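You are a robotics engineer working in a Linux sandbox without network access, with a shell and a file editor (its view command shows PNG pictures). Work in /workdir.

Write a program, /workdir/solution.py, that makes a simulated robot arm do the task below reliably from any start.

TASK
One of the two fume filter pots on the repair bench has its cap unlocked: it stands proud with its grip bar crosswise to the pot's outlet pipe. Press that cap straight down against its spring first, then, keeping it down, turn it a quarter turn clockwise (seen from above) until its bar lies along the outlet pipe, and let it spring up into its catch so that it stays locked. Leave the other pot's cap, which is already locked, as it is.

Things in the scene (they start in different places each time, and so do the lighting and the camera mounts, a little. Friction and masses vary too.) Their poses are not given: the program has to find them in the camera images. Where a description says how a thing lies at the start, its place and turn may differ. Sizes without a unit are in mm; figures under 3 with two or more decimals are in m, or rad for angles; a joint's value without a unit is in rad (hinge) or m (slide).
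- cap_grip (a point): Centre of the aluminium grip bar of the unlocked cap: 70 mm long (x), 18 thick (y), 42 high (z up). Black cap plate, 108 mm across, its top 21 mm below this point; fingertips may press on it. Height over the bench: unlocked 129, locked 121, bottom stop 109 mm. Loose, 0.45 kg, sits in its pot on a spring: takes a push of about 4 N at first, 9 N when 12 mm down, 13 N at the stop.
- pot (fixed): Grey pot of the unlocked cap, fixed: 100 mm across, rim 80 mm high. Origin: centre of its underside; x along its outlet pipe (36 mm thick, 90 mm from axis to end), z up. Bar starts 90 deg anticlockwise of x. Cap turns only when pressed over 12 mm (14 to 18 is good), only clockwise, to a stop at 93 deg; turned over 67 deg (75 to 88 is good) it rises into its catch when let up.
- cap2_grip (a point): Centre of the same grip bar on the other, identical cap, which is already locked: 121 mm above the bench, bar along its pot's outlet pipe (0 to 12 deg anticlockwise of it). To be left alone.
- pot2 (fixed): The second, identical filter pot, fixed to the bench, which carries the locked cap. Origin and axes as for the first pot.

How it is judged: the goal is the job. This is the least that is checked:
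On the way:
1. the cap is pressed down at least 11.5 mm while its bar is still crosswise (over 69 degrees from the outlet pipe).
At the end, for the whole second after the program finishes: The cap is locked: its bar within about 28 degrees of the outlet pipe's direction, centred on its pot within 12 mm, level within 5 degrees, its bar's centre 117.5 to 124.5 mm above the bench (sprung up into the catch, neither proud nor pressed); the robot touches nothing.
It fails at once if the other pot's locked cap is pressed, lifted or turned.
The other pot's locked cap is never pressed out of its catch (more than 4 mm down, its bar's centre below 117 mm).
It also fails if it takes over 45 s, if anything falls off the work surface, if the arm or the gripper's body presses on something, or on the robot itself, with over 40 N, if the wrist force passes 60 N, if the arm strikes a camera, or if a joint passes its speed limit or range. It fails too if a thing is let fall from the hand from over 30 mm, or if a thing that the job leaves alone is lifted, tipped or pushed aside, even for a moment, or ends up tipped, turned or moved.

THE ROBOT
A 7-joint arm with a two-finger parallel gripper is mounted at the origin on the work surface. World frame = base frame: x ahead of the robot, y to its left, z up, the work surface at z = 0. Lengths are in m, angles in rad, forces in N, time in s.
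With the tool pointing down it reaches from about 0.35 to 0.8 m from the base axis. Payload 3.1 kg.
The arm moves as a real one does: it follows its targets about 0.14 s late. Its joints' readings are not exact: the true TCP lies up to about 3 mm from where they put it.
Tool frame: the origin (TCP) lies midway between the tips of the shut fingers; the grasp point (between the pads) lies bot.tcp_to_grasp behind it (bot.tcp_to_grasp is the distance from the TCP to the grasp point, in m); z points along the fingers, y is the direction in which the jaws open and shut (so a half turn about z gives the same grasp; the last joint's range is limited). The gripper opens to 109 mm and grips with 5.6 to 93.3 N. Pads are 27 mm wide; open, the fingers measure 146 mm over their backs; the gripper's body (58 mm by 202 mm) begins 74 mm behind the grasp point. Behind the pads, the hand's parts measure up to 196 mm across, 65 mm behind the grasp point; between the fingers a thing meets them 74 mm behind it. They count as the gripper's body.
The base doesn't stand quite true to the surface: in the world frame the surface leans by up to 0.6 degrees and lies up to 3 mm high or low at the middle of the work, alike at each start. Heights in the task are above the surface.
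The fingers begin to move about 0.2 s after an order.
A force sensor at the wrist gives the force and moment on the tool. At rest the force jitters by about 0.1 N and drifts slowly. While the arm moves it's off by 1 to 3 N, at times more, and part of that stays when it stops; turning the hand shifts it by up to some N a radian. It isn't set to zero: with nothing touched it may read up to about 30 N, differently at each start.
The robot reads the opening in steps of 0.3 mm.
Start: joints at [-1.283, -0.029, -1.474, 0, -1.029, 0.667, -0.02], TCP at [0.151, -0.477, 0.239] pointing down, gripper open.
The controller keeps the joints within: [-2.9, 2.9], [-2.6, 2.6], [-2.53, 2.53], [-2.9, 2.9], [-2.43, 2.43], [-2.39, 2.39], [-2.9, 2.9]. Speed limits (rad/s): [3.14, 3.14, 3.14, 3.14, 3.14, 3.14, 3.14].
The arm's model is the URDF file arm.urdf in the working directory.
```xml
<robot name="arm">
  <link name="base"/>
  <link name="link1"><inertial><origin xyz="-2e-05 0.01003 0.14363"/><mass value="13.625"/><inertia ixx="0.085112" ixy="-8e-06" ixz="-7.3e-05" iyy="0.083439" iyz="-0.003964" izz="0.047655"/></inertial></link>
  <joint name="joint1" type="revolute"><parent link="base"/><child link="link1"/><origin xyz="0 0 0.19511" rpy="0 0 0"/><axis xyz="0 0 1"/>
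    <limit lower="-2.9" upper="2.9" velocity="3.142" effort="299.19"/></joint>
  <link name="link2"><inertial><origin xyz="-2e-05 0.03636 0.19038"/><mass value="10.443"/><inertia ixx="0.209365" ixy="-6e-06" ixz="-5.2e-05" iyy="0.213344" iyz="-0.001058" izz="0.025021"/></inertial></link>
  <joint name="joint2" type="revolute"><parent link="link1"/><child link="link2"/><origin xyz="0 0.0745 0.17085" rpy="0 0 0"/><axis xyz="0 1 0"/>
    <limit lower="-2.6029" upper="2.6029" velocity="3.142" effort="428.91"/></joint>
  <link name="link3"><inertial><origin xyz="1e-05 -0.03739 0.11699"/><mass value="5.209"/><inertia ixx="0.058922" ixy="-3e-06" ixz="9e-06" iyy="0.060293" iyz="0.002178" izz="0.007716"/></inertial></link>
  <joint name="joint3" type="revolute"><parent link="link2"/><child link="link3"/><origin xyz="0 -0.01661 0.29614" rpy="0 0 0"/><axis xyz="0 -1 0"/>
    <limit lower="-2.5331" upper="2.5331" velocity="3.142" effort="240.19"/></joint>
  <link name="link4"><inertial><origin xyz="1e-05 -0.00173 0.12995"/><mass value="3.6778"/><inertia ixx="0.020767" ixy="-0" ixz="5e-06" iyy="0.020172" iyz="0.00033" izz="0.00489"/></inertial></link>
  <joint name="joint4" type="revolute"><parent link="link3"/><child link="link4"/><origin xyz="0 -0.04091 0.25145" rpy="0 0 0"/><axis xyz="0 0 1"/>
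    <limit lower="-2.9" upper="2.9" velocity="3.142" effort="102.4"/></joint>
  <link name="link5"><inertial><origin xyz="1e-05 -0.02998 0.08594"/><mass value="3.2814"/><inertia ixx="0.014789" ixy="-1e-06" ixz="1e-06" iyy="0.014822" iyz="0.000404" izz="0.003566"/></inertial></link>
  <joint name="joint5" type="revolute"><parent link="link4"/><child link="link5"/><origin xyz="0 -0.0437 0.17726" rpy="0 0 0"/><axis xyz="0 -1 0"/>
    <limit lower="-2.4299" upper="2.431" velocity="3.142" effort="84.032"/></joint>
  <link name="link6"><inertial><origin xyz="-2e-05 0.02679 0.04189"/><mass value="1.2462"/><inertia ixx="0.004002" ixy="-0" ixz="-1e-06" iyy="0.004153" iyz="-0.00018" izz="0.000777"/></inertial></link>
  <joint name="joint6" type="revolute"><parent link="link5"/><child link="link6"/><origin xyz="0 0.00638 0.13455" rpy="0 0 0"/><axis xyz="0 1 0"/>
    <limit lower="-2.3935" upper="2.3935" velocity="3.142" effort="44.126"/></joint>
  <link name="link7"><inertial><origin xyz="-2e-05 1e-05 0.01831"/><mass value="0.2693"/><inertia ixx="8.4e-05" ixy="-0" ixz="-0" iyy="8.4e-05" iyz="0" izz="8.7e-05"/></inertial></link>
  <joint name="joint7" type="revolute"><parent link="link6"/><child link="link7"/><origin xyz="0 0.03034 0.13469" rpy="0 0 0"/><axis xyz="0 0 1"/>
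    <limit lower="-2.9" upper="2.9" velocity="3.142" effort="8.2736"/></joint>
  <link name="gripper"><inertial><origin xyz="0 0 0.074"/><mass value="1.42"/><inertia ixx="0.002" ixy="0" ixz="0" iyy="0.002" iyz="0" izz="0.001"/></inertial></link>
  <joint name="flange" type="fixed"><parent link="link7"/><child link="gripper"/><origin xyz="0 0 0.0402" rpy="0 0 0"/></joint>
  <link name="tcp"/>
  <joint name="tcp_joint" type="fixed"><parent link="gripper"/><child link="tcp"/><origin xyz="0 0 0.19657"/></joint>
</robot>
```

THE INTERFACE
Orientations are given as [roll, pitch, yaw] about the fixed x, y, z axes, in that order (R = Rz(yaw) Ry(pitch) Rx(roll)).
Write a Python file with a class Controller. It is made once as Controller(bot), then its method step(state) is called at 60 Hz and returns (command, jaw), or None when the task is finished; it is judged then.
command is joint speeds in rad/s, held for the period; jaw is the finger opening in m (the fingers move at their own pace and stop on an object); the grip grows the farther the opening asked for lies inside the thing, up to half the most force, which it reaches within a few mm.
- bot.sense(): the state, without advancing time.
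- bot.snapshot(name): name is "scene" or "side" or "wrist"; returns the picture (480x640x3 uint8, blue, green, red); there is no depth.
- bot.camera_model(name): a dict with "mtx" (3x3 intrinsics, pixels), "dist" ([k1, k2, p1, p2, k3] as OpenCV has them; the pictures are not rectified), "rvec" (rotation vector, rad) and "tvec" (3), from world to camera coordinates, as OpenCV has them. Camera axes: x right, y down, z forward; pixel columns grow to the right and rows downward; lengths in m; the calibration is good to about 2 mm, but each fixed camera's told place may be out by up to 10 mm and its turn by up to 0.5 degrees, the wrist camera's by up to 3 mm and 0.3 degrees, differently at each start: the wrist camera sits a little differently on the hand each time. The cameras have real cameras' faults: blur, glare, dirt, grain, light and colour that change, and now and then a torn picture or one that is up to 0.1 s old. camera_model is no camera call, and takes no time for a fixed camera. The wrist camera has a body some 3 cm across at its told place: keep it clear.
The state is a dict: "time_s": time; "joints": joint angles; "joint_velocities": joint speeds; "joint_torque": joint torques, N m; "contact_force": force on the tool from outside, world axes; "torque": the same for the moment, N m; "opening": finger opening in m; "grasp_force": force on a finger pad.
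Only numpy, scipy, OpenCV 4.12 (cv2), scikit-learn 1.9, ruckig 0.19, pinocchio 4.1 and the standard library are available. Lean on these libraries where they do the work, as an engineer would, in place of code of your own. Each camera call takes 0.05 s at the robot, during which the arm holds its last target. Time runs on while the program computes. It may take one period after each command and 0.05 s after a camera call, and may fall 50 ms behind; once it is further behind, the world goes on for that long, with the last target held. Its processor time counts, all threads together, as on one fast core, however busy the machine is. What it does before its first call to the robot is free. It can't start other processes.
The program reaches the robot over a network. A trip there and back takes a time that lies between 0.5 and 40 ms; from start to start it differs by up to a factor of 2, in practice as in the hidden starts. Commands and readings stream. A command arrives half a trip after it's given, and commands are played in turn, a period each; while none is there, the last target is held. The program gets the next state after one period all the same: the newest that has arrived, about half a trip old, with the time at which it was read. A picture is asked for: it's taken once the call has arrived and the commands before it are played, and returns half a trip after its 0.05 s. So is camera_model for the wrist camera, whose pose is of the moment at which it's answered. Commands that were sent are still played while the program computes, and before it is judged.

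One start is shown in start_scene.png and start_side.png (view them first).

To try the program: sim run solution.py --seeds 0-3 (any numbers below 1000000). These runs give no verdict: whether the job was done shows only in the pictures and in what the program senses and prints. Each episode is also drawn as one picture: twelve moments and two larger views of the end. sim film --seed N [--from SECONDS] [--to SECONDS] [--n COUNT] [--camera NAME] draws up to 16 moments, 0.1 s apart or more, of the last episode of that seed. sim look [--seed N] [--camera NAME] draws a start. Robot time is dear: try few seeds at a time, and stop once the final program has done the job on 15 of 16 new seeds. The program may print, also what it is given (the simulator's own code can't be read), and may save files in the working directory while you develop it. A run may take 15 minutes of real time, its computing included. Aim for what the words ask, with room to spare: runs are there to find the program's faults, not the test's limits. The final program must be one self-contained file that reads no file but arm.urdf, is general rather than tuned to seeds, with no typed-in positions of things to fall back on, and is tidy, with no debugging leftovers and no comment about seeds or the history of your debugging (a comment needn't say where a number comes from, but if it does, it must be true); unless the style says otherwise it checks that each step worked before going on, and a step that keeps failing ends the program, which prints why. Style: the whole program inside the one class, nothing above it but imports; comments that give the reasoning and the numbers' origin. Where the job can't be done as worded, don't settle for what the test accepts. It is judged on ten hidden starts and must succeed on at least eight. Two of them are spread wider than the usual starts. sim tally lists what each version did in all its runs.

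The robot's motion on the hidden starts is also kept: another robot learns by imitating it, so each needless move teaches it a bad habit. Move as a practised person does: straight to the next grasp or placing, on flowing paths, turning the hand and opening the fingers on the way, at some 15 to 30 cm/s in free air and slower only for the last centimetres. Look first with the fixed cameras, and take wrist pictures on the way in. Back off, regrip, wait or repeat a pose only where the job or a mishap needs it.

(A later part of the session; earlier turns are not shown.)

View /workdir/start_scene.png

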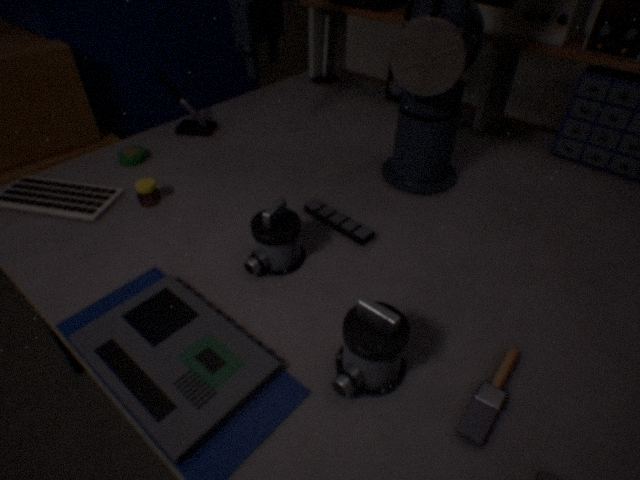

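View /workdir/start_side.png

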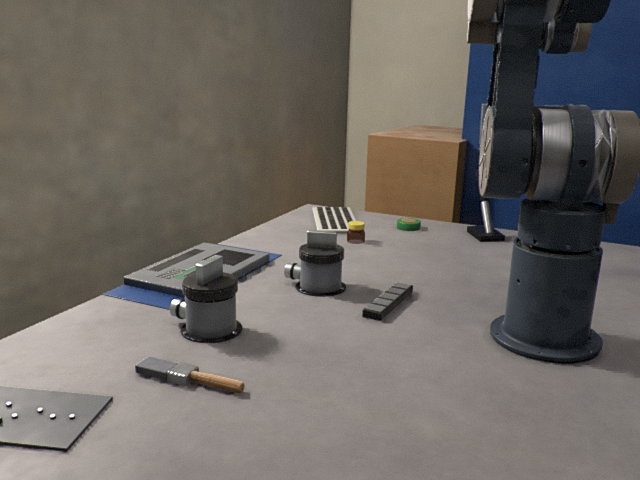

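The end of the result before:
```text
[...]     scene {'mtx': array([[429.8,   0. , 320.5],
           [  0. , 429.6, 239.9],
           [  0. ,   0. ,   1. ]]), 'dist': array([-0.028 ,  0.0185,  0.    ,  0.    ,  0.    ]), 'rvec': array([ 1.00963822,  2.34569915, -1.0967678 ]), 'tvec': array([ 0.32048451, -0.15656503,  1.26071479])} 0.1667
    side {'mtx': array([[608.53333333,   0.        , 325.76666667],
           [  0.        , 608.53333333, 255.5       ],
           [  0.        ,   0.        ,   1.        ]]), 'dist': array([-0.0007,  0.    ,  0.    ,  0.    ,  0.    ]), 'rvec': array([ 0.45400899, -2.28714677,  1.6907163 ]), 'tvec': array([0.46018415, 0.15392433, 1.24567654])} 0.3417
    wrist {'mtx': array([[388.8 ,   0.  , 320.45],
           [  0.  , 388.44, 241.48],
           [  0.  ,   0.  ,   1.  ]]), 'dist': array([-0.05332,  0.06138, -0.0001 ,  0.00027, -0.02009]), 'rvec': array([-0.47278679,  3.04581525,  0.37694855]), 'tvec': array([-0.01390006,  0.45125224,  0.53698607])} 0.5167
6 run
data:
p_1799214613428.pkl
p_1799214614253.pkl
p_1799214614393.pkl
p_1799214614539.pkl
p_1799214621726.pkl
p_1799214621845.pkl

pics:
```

```bash
cd /workdir; cat > dev/m.py <<'E'
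import pickle,glob,cv2,numpy as np
D=[pickle.load(open(f,'rb')) for f in sorted(glob.glob('data/p_*'))]
for n in ('scene','side','wrist'):
    im=[d[n][0] for d in D]
    cv2.imwrite(f'data/{n}.png',np.vstack([np.hstack(im[:3]),np.hstack(im[3:6])]))
    for d in D:
        m=d[n+'_m'];R=cv2.Rodrigues(m['rvec'])[0];print(n,-R.T@m['tvec'],R[2])
E
python dev/m.py; ls -la . pics
```

View /workdir/data/scene.png

View /workdir/data/side.png

View /workdir/data/wrist.png

```text
scene [1.02542872 0.50370196 0.66849769] [-0.57612947 -0.5164786  -0.63350193]
scene [1.01179709 0.47407327 0.64456619] [-0.60000045 -0.48516296 -0.63609462]
scene [1.00750036 0.49432476 0.6867924 ] [-0.57846145 -0.49820745 -0.6458883 ]
scene [1.0259625  0.48916482 0.6700614 ] [-0.58017002 -0.5059253  -0.6383121 ]
scene [1.02312294 0.51303574 0.67313802] [-0.60376329 -0.50136907 -0.61975717]
scene [1.01565573 0.48464615 0.67095922] [-0.57651587 -0.51574103 -0.63375124]
side [-0.02897566  1.24187247  0.53223181] [ 0.38571208 -0.86882379 -0.31043745]
side [-0.02647661  1.23547378  0.50975485] [ 0.37686614 -0.876081   -0.3007557 ]
side [-0.02623507  1.22155851  0.4948563 ] [ 0.38180496 -0.87545486 -0.296317  ]
side [-0.04676376  1.24924772  0.49754508] [ 0.37907369 -0.88540059 -0.26901476]
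side [-0.0109496   1.20695556  0.52433008] [ 0.35826069 -0.87967508 -0.31276353]
side [-0.0456106   1.2317718   0.51752306] [ 0.38711243 -0.87570814 -0.28858139]
wrist [ 0.1584758  -0.54611718  0.410873  ] [-0.07258551  0.23252378 -0.96987836]
wrist [ 0.15847547 -0.54611488  0.410875  ] [-0.07258551  0.23252378 -0.96987836]
wrist [ 0.15847631 -0.54611468  0.41087619] [-0.07258646  0.2325239  -0.96987826]
wrist [ 0.15847561 -0.54611524  0.41087568] [-0.07258712  0.23252385 -0.96987822]
wrist [ 0.15847418 -0.54611448  0.41087496] [-0.07258646  0.2325239  -0.96987826]
wrist [ 0.15847618 -0.54611706  0.41087381] [-0.07258646  0.2325239  -0.96987826]
.:
total 900
drwxr-xr-x  5 agent agent   4096 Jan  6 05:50 .
drwxr-xr-x 23 root  root    4096 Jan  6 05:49 ..
-rw-r--r--  1 agent agent   3497 Jan  1  1970 arm.urdf
drwxr-xr-x  2 agent agent   4096 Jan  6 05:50 data
drwxr-xr-x  2 agent agent   4096 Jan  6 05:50 dev
drwxr-xr-x  2 agent agent   4096 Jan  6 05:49 pics
-rw-r--r--  1 agent agent 486495 Jan  1  1970 start_scene.png
-rw-r--r--  1 agent agent 405849 Jan  1  1970 start_side.png

pics:
total 8
drwxr-xr-x 2 agent agent 4096 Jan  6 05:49 .
drwxr-xr-x 5 agent agent 4096 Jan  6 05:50 ..
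```

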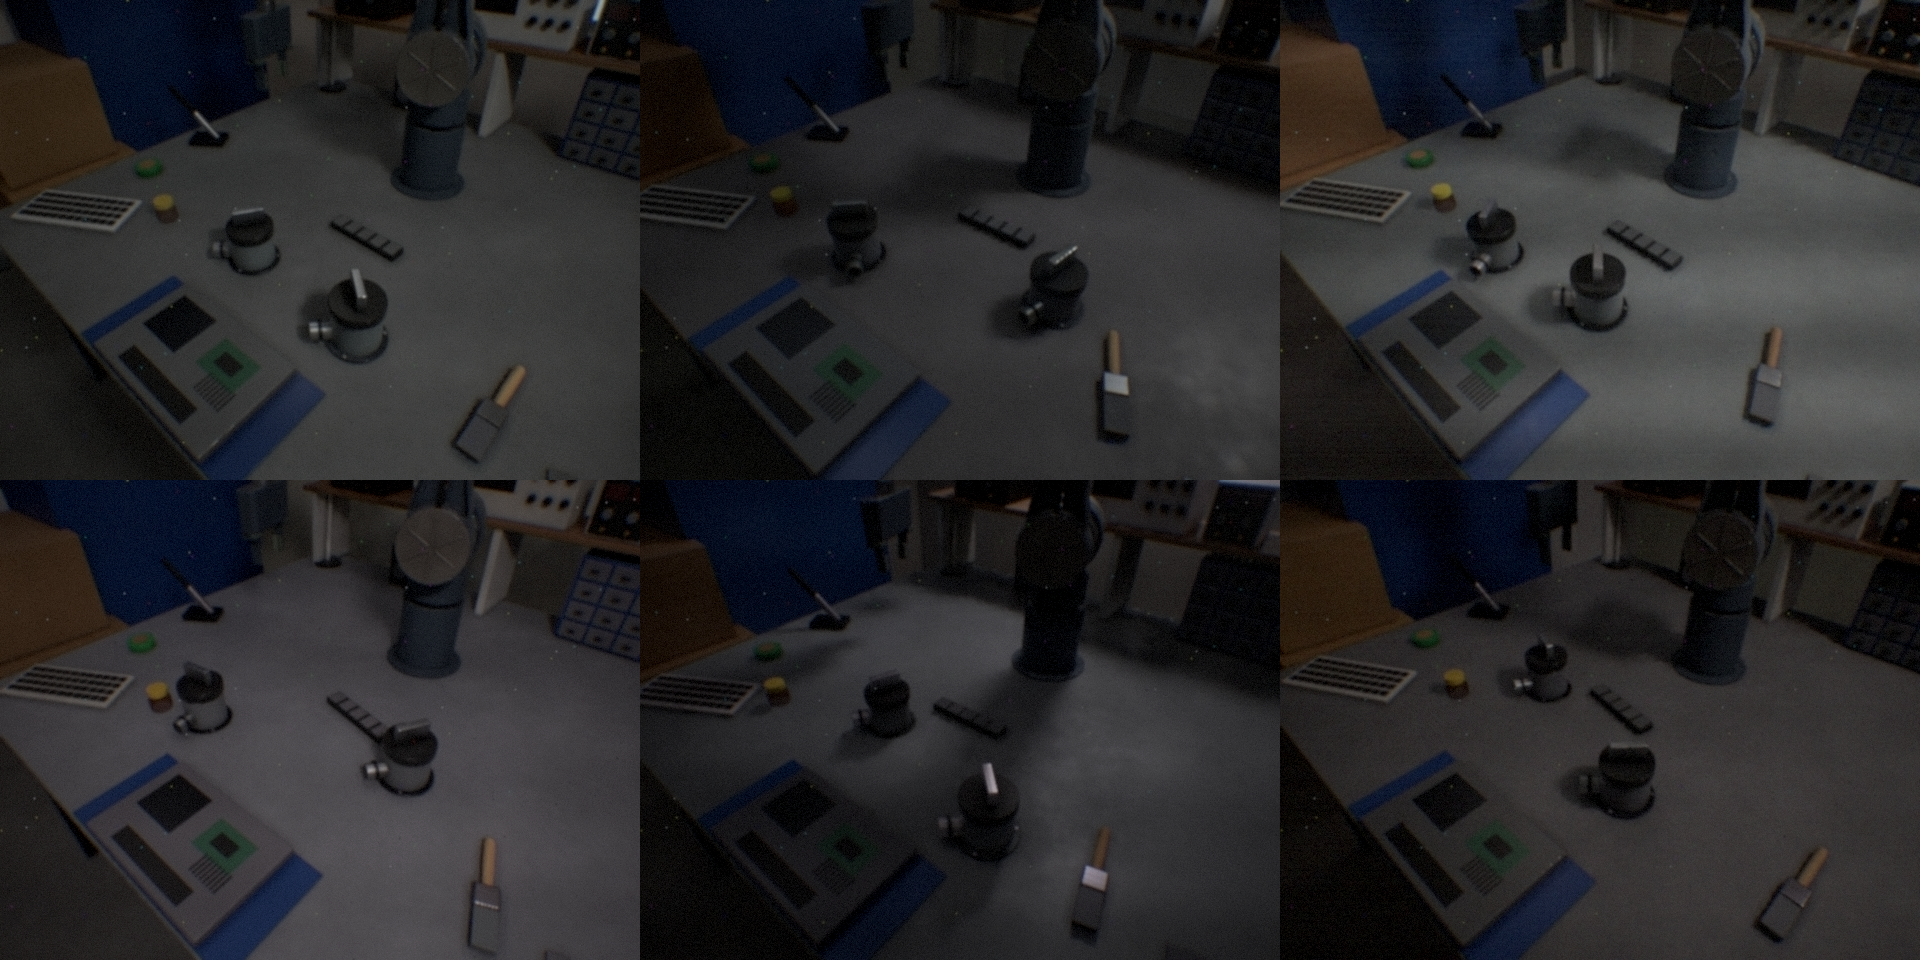

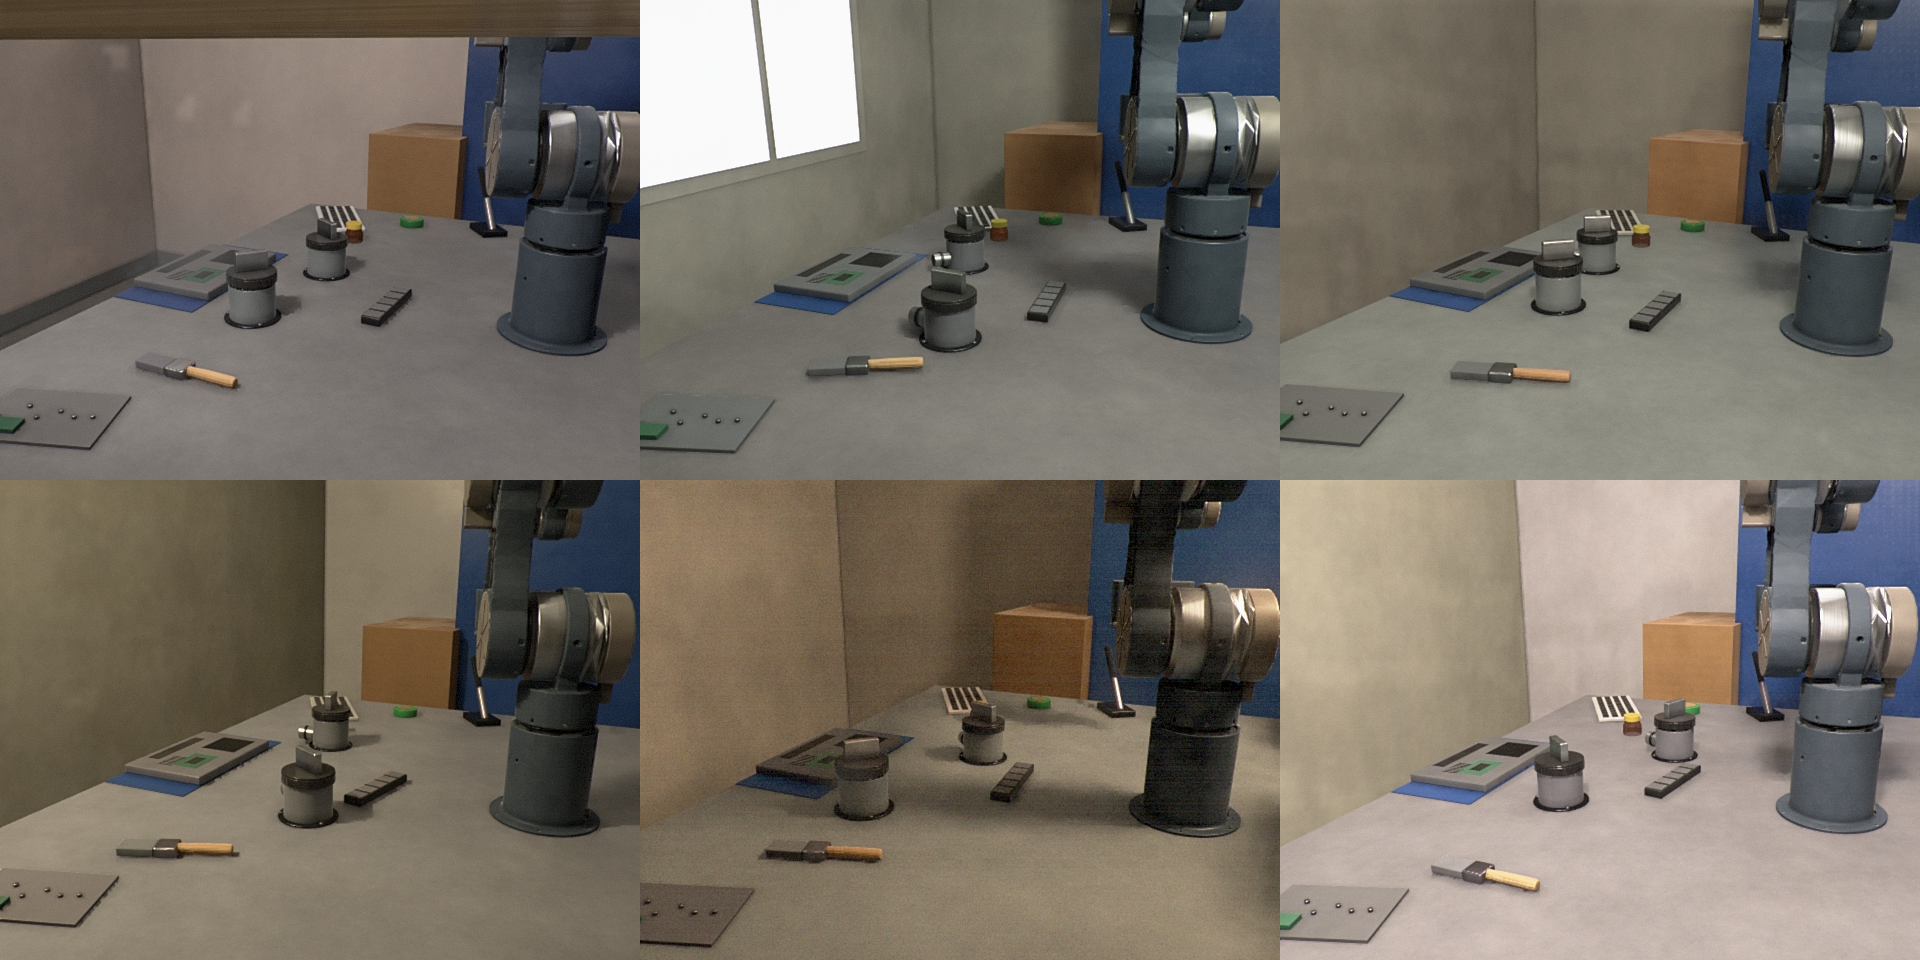

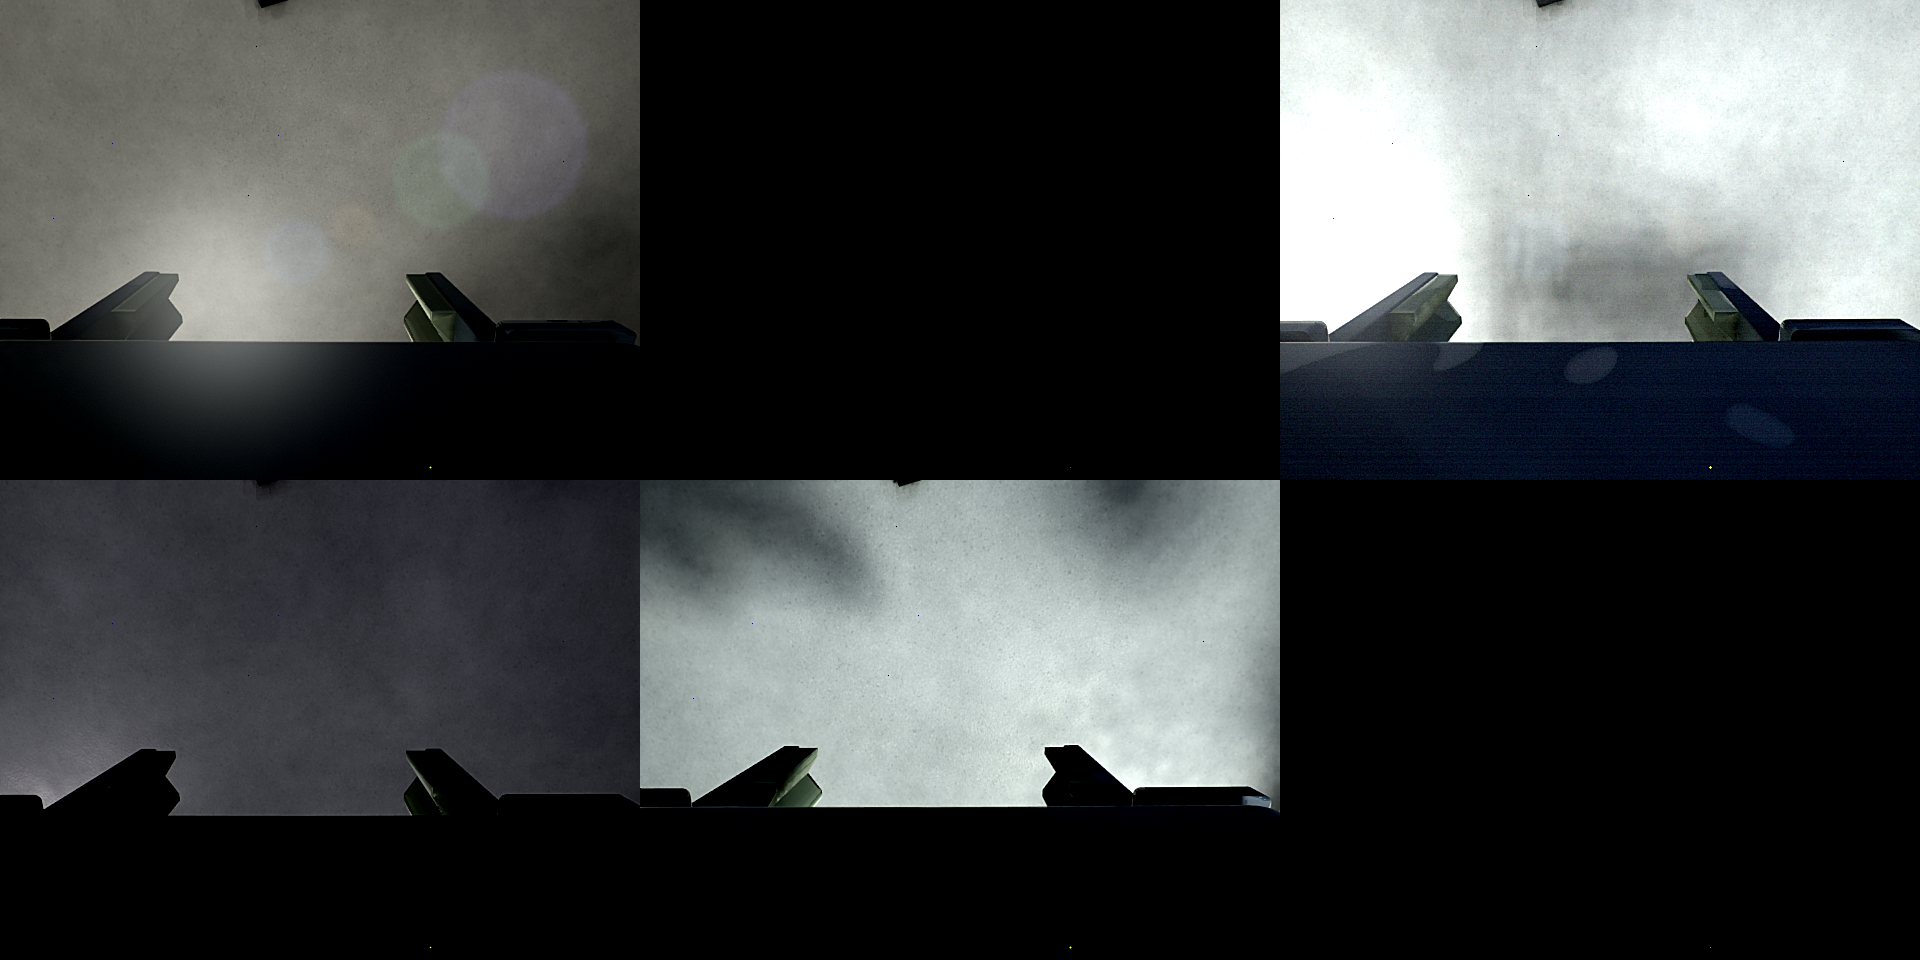

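```bash
cd /workdir; cat > dev/m2.py <<'E'
import pickle,glob,cv2,numpy as np
D=[pickle.load(open(f,'rb')) for f in sorted(glob.glob('data/p_*'))]
for d in D:
  for n in ('scene','side','wrist'):
    print(n,[(round(i.mean(),1),np.percentile(i,99)) for i in d[n]])
rows=[]
from itertools import product
for d in D:
    im=np.mean(d['scene'],0)[160:400,130:490]; im=np.clip(im/np.median(im)*130,0,255).astype('uint8')
    rows.append(cv2.resize(im,None,fx=2,fy=2,interpolation=cv2.INTER_CUBIC))
cv2.imwrite('data/z.png',np.vstack([np.hstack(rows[i:i+2]) for i in (0,2,4)]))
rows=[]
for d in D:
    im=d['side'][0][190:370,180:420]
    rows.append(cv2.resize(im,None,fx=3,fy=3,interpolation=cv2.INTER_CUBIC))
cv2.imwrite('data/z2.png',np.vstack([np.hstack(rows[i:i+2]) for i in (0,2,4)]))
E
python dev/m2.py
```

View /workdir/data/z.png

View /workdir/data/z2.png

```text
scene [(np.float64(41.5), np.float64(71.0)), (np.float64(41.5), np.float64(71.0)), (np.float64(41.5), np.float64(71.0))]
side [(np.float64(97.5), np.float64(150.0)), (np.float64(97.4), np.float64(149.0)), (np.float64(97.5), np.float64(150.0))]
wrist [(np.float64(78.7), np.float64(186.0)), (np.float64(78.7), np.float64(186.0)), (np.float64(78.7), np.float64(186.0))]
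scene [(np.float64(32.3), np.float64(69.0)), (np.float64(32.4), np.float64(67.0)), (np.float64(32.2), np.float64(69.0))]
side [(np.float64(115.5), np.float64(250.0)), (np.float64(115.7), np.float64(250.0)), (np.float64(114.9), np.float64(250.0))]
wrist [(np.float64(0.0), np.float64(0.0)), (np.float64(0.0), np.float64(0.0)), (np.float64(0.0), np.float64(0.0))]
scene [(np.float64(55.5), np.float64(100.0)), (np.float64(54.7), np.float64(97.0)), (np.float64(55.9), np.float64(100.0))]
side [(np.float64(105.9), np.float64(149.0)), (np.float64(105.9), np.float64(149.0)), (np.float64(105.9), np.float64(149.0))]
wrist [(np.float64(156.3), np.float64(255.0)), (np.float64(156.5), np.float64(255.0)), (np.float64(156.3), np.float64(255.0))]
scene [(np.float64(50.0), np.float64(84.0)), (np.float64(50.1), np.float64(86.0)), (np.float64(50.1), np.float64(86.0))]
side [(np.float64(92.2), np.float64(152.0)), (np.float64(92.2), np.float64(152.0)), (np.float64(92.2), np.float64(152.0))]
wrist [(np.float64(36.5), np.float64(103.0)), (np.float64(36.5), np.float64(103.0)), (np.float64(36.5), np.float64(103.0))]
scene [(np.float64(29.6), np.float64(73.0)), (np.float64(29.4), np.float64(71.0)), (np.float64(29.7), np.float64(71.0))]
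side [(np.float64(91.0), np.float64(156.0)), (np.float64(89.9), np.float64(152.0)), (np.float64(90.0), np.float64(154.0))]
wrist [(np.float64(108.7), np.float64(228.0)), (np.float64(108.7), np.float64(228.0)), (np.float64(108.6), np.float64(228.0))]
scene [(np.float64(33.9), np.float64(63.0)), (np.float64(33.8), np.float64(63.0)), (np.float64(33.8), np.float64(63.0))]
side [(np.float64(154.0), np.float64(214.0)), (np.float64(154.2), np.float64(214.0)), (np.float64(154.0), np.float64(214.0))]
wrist [(np.float64(0.0), np.float64(0.0)), (np.float64(0.0), np.float64(0.0)), (np.float64(0.0), np.float64(0.0))]
```

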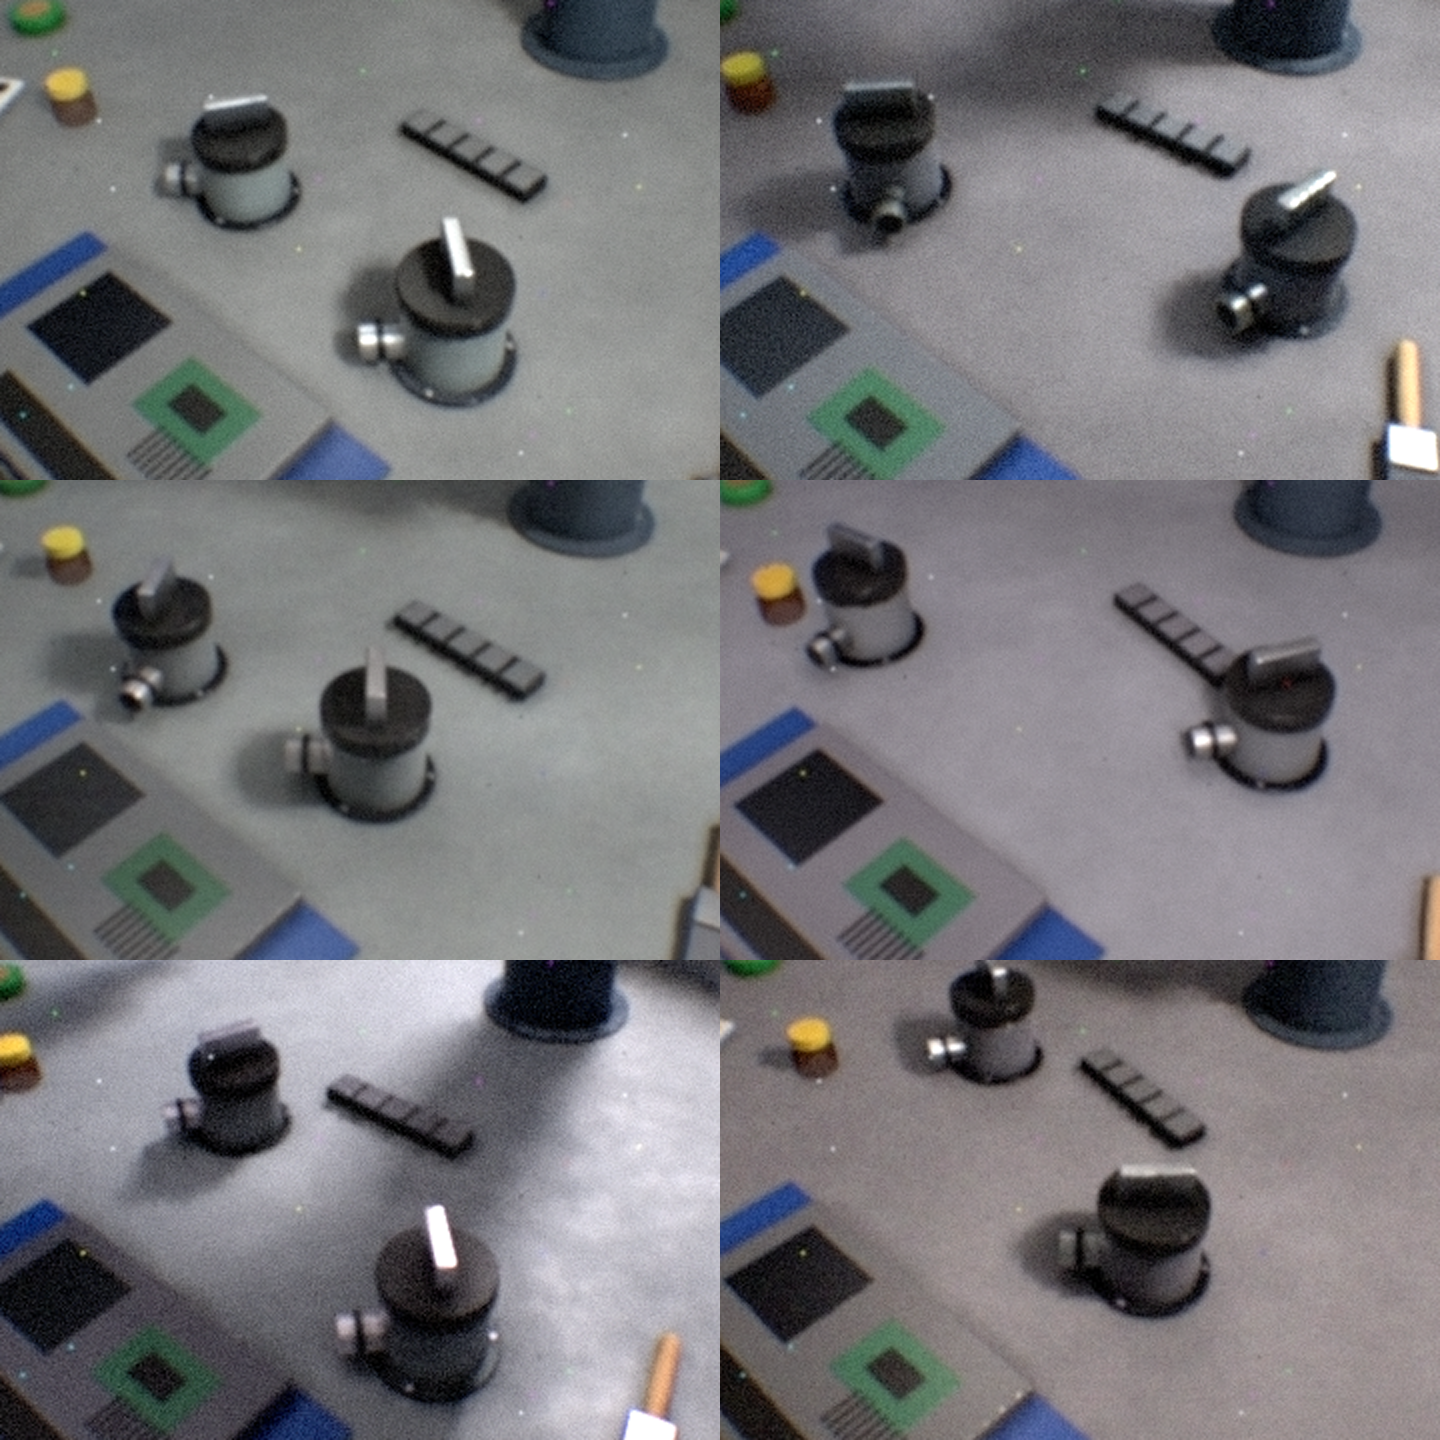

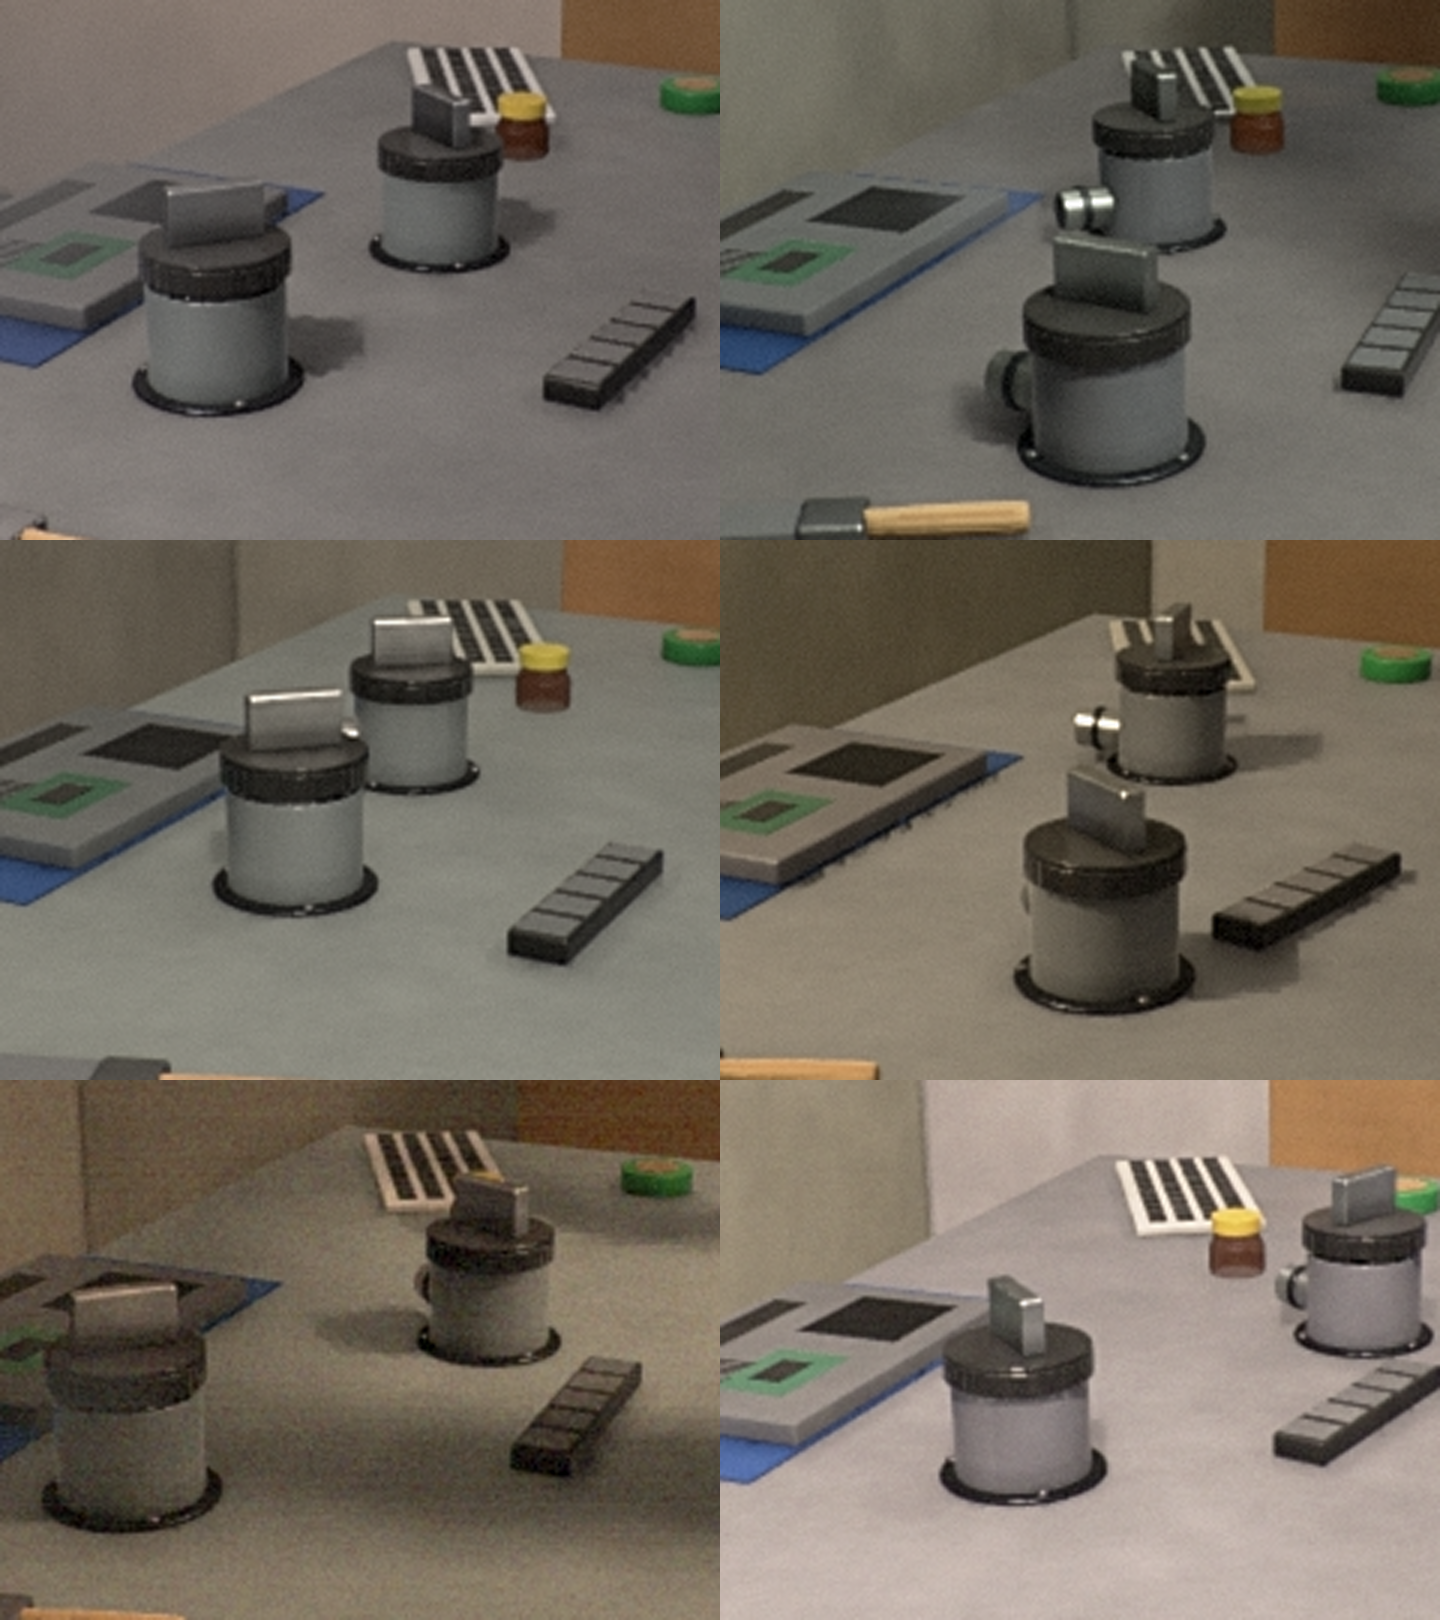

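```bash
cd /workdir; cat > dev/probe2.py <<'E'
import numpy as np, pickle, time, pinocchio as pin
class Controller:
    def __init__(s,bot):
        s.m=pin.buildModelFromUrdf('arm.urdf'); s.d=s.m.createData(); s.f=s.m.getFrameId('tcp')
        s.bot=bot; s.g=s.run(); s.log=[]
    def fk(s,q):
        pin.framesForwardKinematics(s.m,s.d,q); return s.d.oMf[s.f].copy()
    def step(s,st):
        s.st=st; s.log.append((st,getattr(s,'q',st['joints']).copy())); return next(s.g,None)
    def go(s,p,yaw,T,jaw):
        M=s.fk(s.q); p0=M.translation.copy(); y0=np.arctan2(M.rotation[1,0],M.rotation[0,0]); n=int(T*60)
        dy=(yaw-y0+np.pi)%(2*np.pi)-np.pi
        for i in range(1,n+25):
            u=min(1,i/n);u=u*u*(3-2*u)
            R=pin.rpy.rpyToMatrix(np.pi,0,y0+u*dy); M=s.fk(s.q)
            e=np.r_[p0+u*(p-p0)-M.translation,pin.log3(R@M.rotation.T)]
            J=pin.computeFrameJacobian(s.m,s.d,s.q,s.f,pin.LOCAL_WORLD_ALIGNED)
            v=np.clip(np.linalg.pinv(J)@e*60,-2,2); s.q=s.q+v/60
            yield v,jaw
    def run(s):
        b=s.bot; d={'w':[]}; s.q=s.st['joints'].copy(); print(s.fk(s.q), s.fk(np.array([-1.283, -0.029, -1.474, 0, -1.029, 0.667, -0.02])))
        for n in ('scene','side'):
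            d[n]=[b.snapshot(n) for _ in range(3)]; d[n+'_m']=b.camera_model(n)
        for p,yaw,T,jaw in (([.42,-.3,.3],-1.2,1.8,.109),([.5,0.,.3],-1.2,1.8,.06),([.5,.15,.26],-1.6,1.2,.04)):
            yield from s.go(np.array(p),yaw,T,jaw)
            d['w'].append((b.snapshot('wrist'),b.camera_model('wrist'),b.sense(),b.snapshot('scene'),b.snapshot('side')))
            print(d['w'][-1][0].mean(),s.q.round(3),(b.sense()['joints']-s.q).round(4))
        d['log']=s.log
        pickle.dump(d,open('/workdir/data/q_%d.pkl'%(time.time()*1000),'wb'))
E
sim run dev/probe2.py --seeds 1,2,6,7 ; ls data pics
```

```text
seed 1: ran (8.17 s)
  peaks (forces smoothed over 0.04 s; joint_speed as a share of its limit): {'wrist_N': 1.02, 'joint_speed': 0.64}
  printed:
      R =
      -0.303071    0.952967 -0.00159706
       0.952913    0.303071   0.0102123
       0.010216  0.00157318   -0.999947
      p =  0.151459 -0.474164  0.234519
       R =
       -0.302959     0.953004  0.000168219
        0.953003     0.302959 -0.000568279
    -0.000592535 -1.18523e-05           -1
      p =  0.151581 -0.476842   0.23864
    
    0.000751953125 [-0.64   0.018 -1.307 -0.    -1.032  0.785  3.702] [-8.00e-04 -6.80e-03 -1.00e-04 -1.30e-03  2.10e-03 -3.00e-04 -8.02e-01]
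    0.020521918402777777 [-0.02  -0.029 -1.349 -0.    -1.055  0.767  4.322] [-9.0000e-04 -7.7000e-03 -0.0000e+00 -1.4000e-03  2.4000e-03 -2.0000e-04
     -1.4216e+00]
    0.08175347222222222 [ 0.272  0.033 -1.373  0.    -1.011  0.724  5.014] [-8.0000e-04 -7.7000e-03  1.0000e-04 -1.6000e-03  2.4000e-03 -1.0000e-04
     -2.1139e+00]
seed 2: ran (8.17 s)
  peaks (forces smoothed over 0.04 s; joint_speed as a share of its limit): {'wrist_N': 1.03, 'joint_speed': 0.64}
  printed:
      R =
      -0.303078    0.952964 -0.00159238
       0.952911    0.303078   0.0102267
      0.0102283   0.0015821   -0.999946
      p =  0.151468 -0.474156  0.234521
       R =
       -0.302959     0.953004  0.000168219
        0.953003     0.302959 -0.000568279
    -0.000592535 -1.18523e-05           -1
      p =  0.151581 -0.476842   0.23864
    
    99.63875 [-0.64   0.018 -1.307 -0.    -1.032  0.785  3.702] [-8.00e-04 -6.80e-03 -1.00e-04 -1.30e-03  2.10e-03 -3.00e-04 -8.02e-01]
    101.71930555555555 [-0.02  -0.029 -1.349 -0.    -1.055  0.767  4.322] [-9.0000e-04 -7.7000e-03 -0.0000e+00 -1.4000e-03  2.4000e-03 -2.0000e-04
     -1.4216e+00]
    86.02378797743056 [ 0.272  0.033 -1.373  0.    -1.011  0.724  5.014] [-8.0000e-04 -7.7000e-03  1.0000e-04 -1.6000e-03  2.4000e-03 -1.0000e-04
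     -2.1139e+00]
seed 6: ran (8.19 s)
  peaks (forces smoothed over 0.04 s; joint_speed as a share of its limit): {'wrist_N': 1.01, 'joint_speed': 0.64}
  printed:
      R =
      -0.303059    0.952971 -0.00159585
       0.952917    0.303059   0.0102208
      0.0102238  0.00157679   -0.999946
      p =  0.151454 -0.474158  0.234524
       R =
       -0.302959     0.953004  0.000168219
        0.953003     0.302959 -0.000568279
    -0.000592535 -1.18523e-05           -1
      p =  0.151581 -0.476842   0.23864
    
    104.91665907118056 [-0.64   0.018 -1.307 -0.    -1.032  0.785  3.702] [-8.00e-04 -6.90e-03 -1.00e-04 -1.30e-03  2.10e-03 -3.00e-04 -8.02e-01]
    135.85882378472223 [-0.02  -0.029 -1.349 -0.    -1.055  0.767  4.322] [-8.0000e-04 -7.7000e-03 -1.0000e-04 -1.4000e-03  2.4000e-03 -2.0000e-04
     -1.4216e+00]
    124.25304036458333 [ 0.272  0.033 -1.373  0.    -1.011  0.724  5.014] [-8.0000e-04 -7.7000e-03  1.0000e-04 -1.6000e-03  2.4000e-03 -1.0000e-04
     -2.1139e+00]
seed 7: ran (8.22 s)
  peaks (forces smoothed over 0.04 s; joint_speed as a share of its limit): {'wrist_N': 1.03, 'joint_speed': 0.64}
  printed:
      R =
      -0.303061     0.95297 -0.00160317
       0.952917    0.303061    0.010195
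      0.0102014  0.00156202   -0.999947
      p =  0.151452 -0.474172  0.234518
       R =
       -0.302959     0.953004  0.000168219
        0.953003     0.302959 -0.000568279
    -0.000592535 -1.18523e-05           -1
      p =  0.151581 -0.476842   0.23864
    
    50.007770182291665 [-0.64   0.018 -1.307 -0.    -1.032  0.785  3.702] [-8.00e-04 -6.90e-03 -1.00e-04 -1.30e-03  2.10e-03 -3.00e-04 -8.02e-01]
    43.161228298611114 [-0.02  -0.029 -1.349 -0.    -1.055  0.767  4.322] [-9.0000e-04 -7.7000e-03 -0.0000e+00 -1.4000e-03  2.4000e-03 -2.0000e-04
     -1.4216e+00]
    47.980639105902775 [ 0.272  0.033 -1.373  0.    -1.011  0.724  5.014] [-8.0000e-04 -7.7000e-03  1.0000e-04 -1.6000e-03  2.4000e-03 -1.0000e-04
     -2.1139e+00]
seed 1 drawn, picture: /workdir/pics/film_10_1.png
seed 2 drawn, picture: /workdir/pics/film_10_2.png
seed 6 drawn, picture: /workdir/pics/film_10_6.png
seed 7 drawn, picture: /workdir/pics/film_10_7.png
4 run
data:
p_1799214613428.pkl
p_1799214614253.pkl
p_1799214614393.pkl
p_1799214614539.pkl
p_1799214621726.pkl
p_1799214621845.pkl
q_1799214715985.pkl
q_1799214716038.pkl
q_1799214719782.pkl
q_1799214719991.pkl
scene.png
side.png
wrist.png
z.png
z2.png

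pics:
film_10_1.png
film_10_2.png
film_10_6.png
film_10_7.png
```

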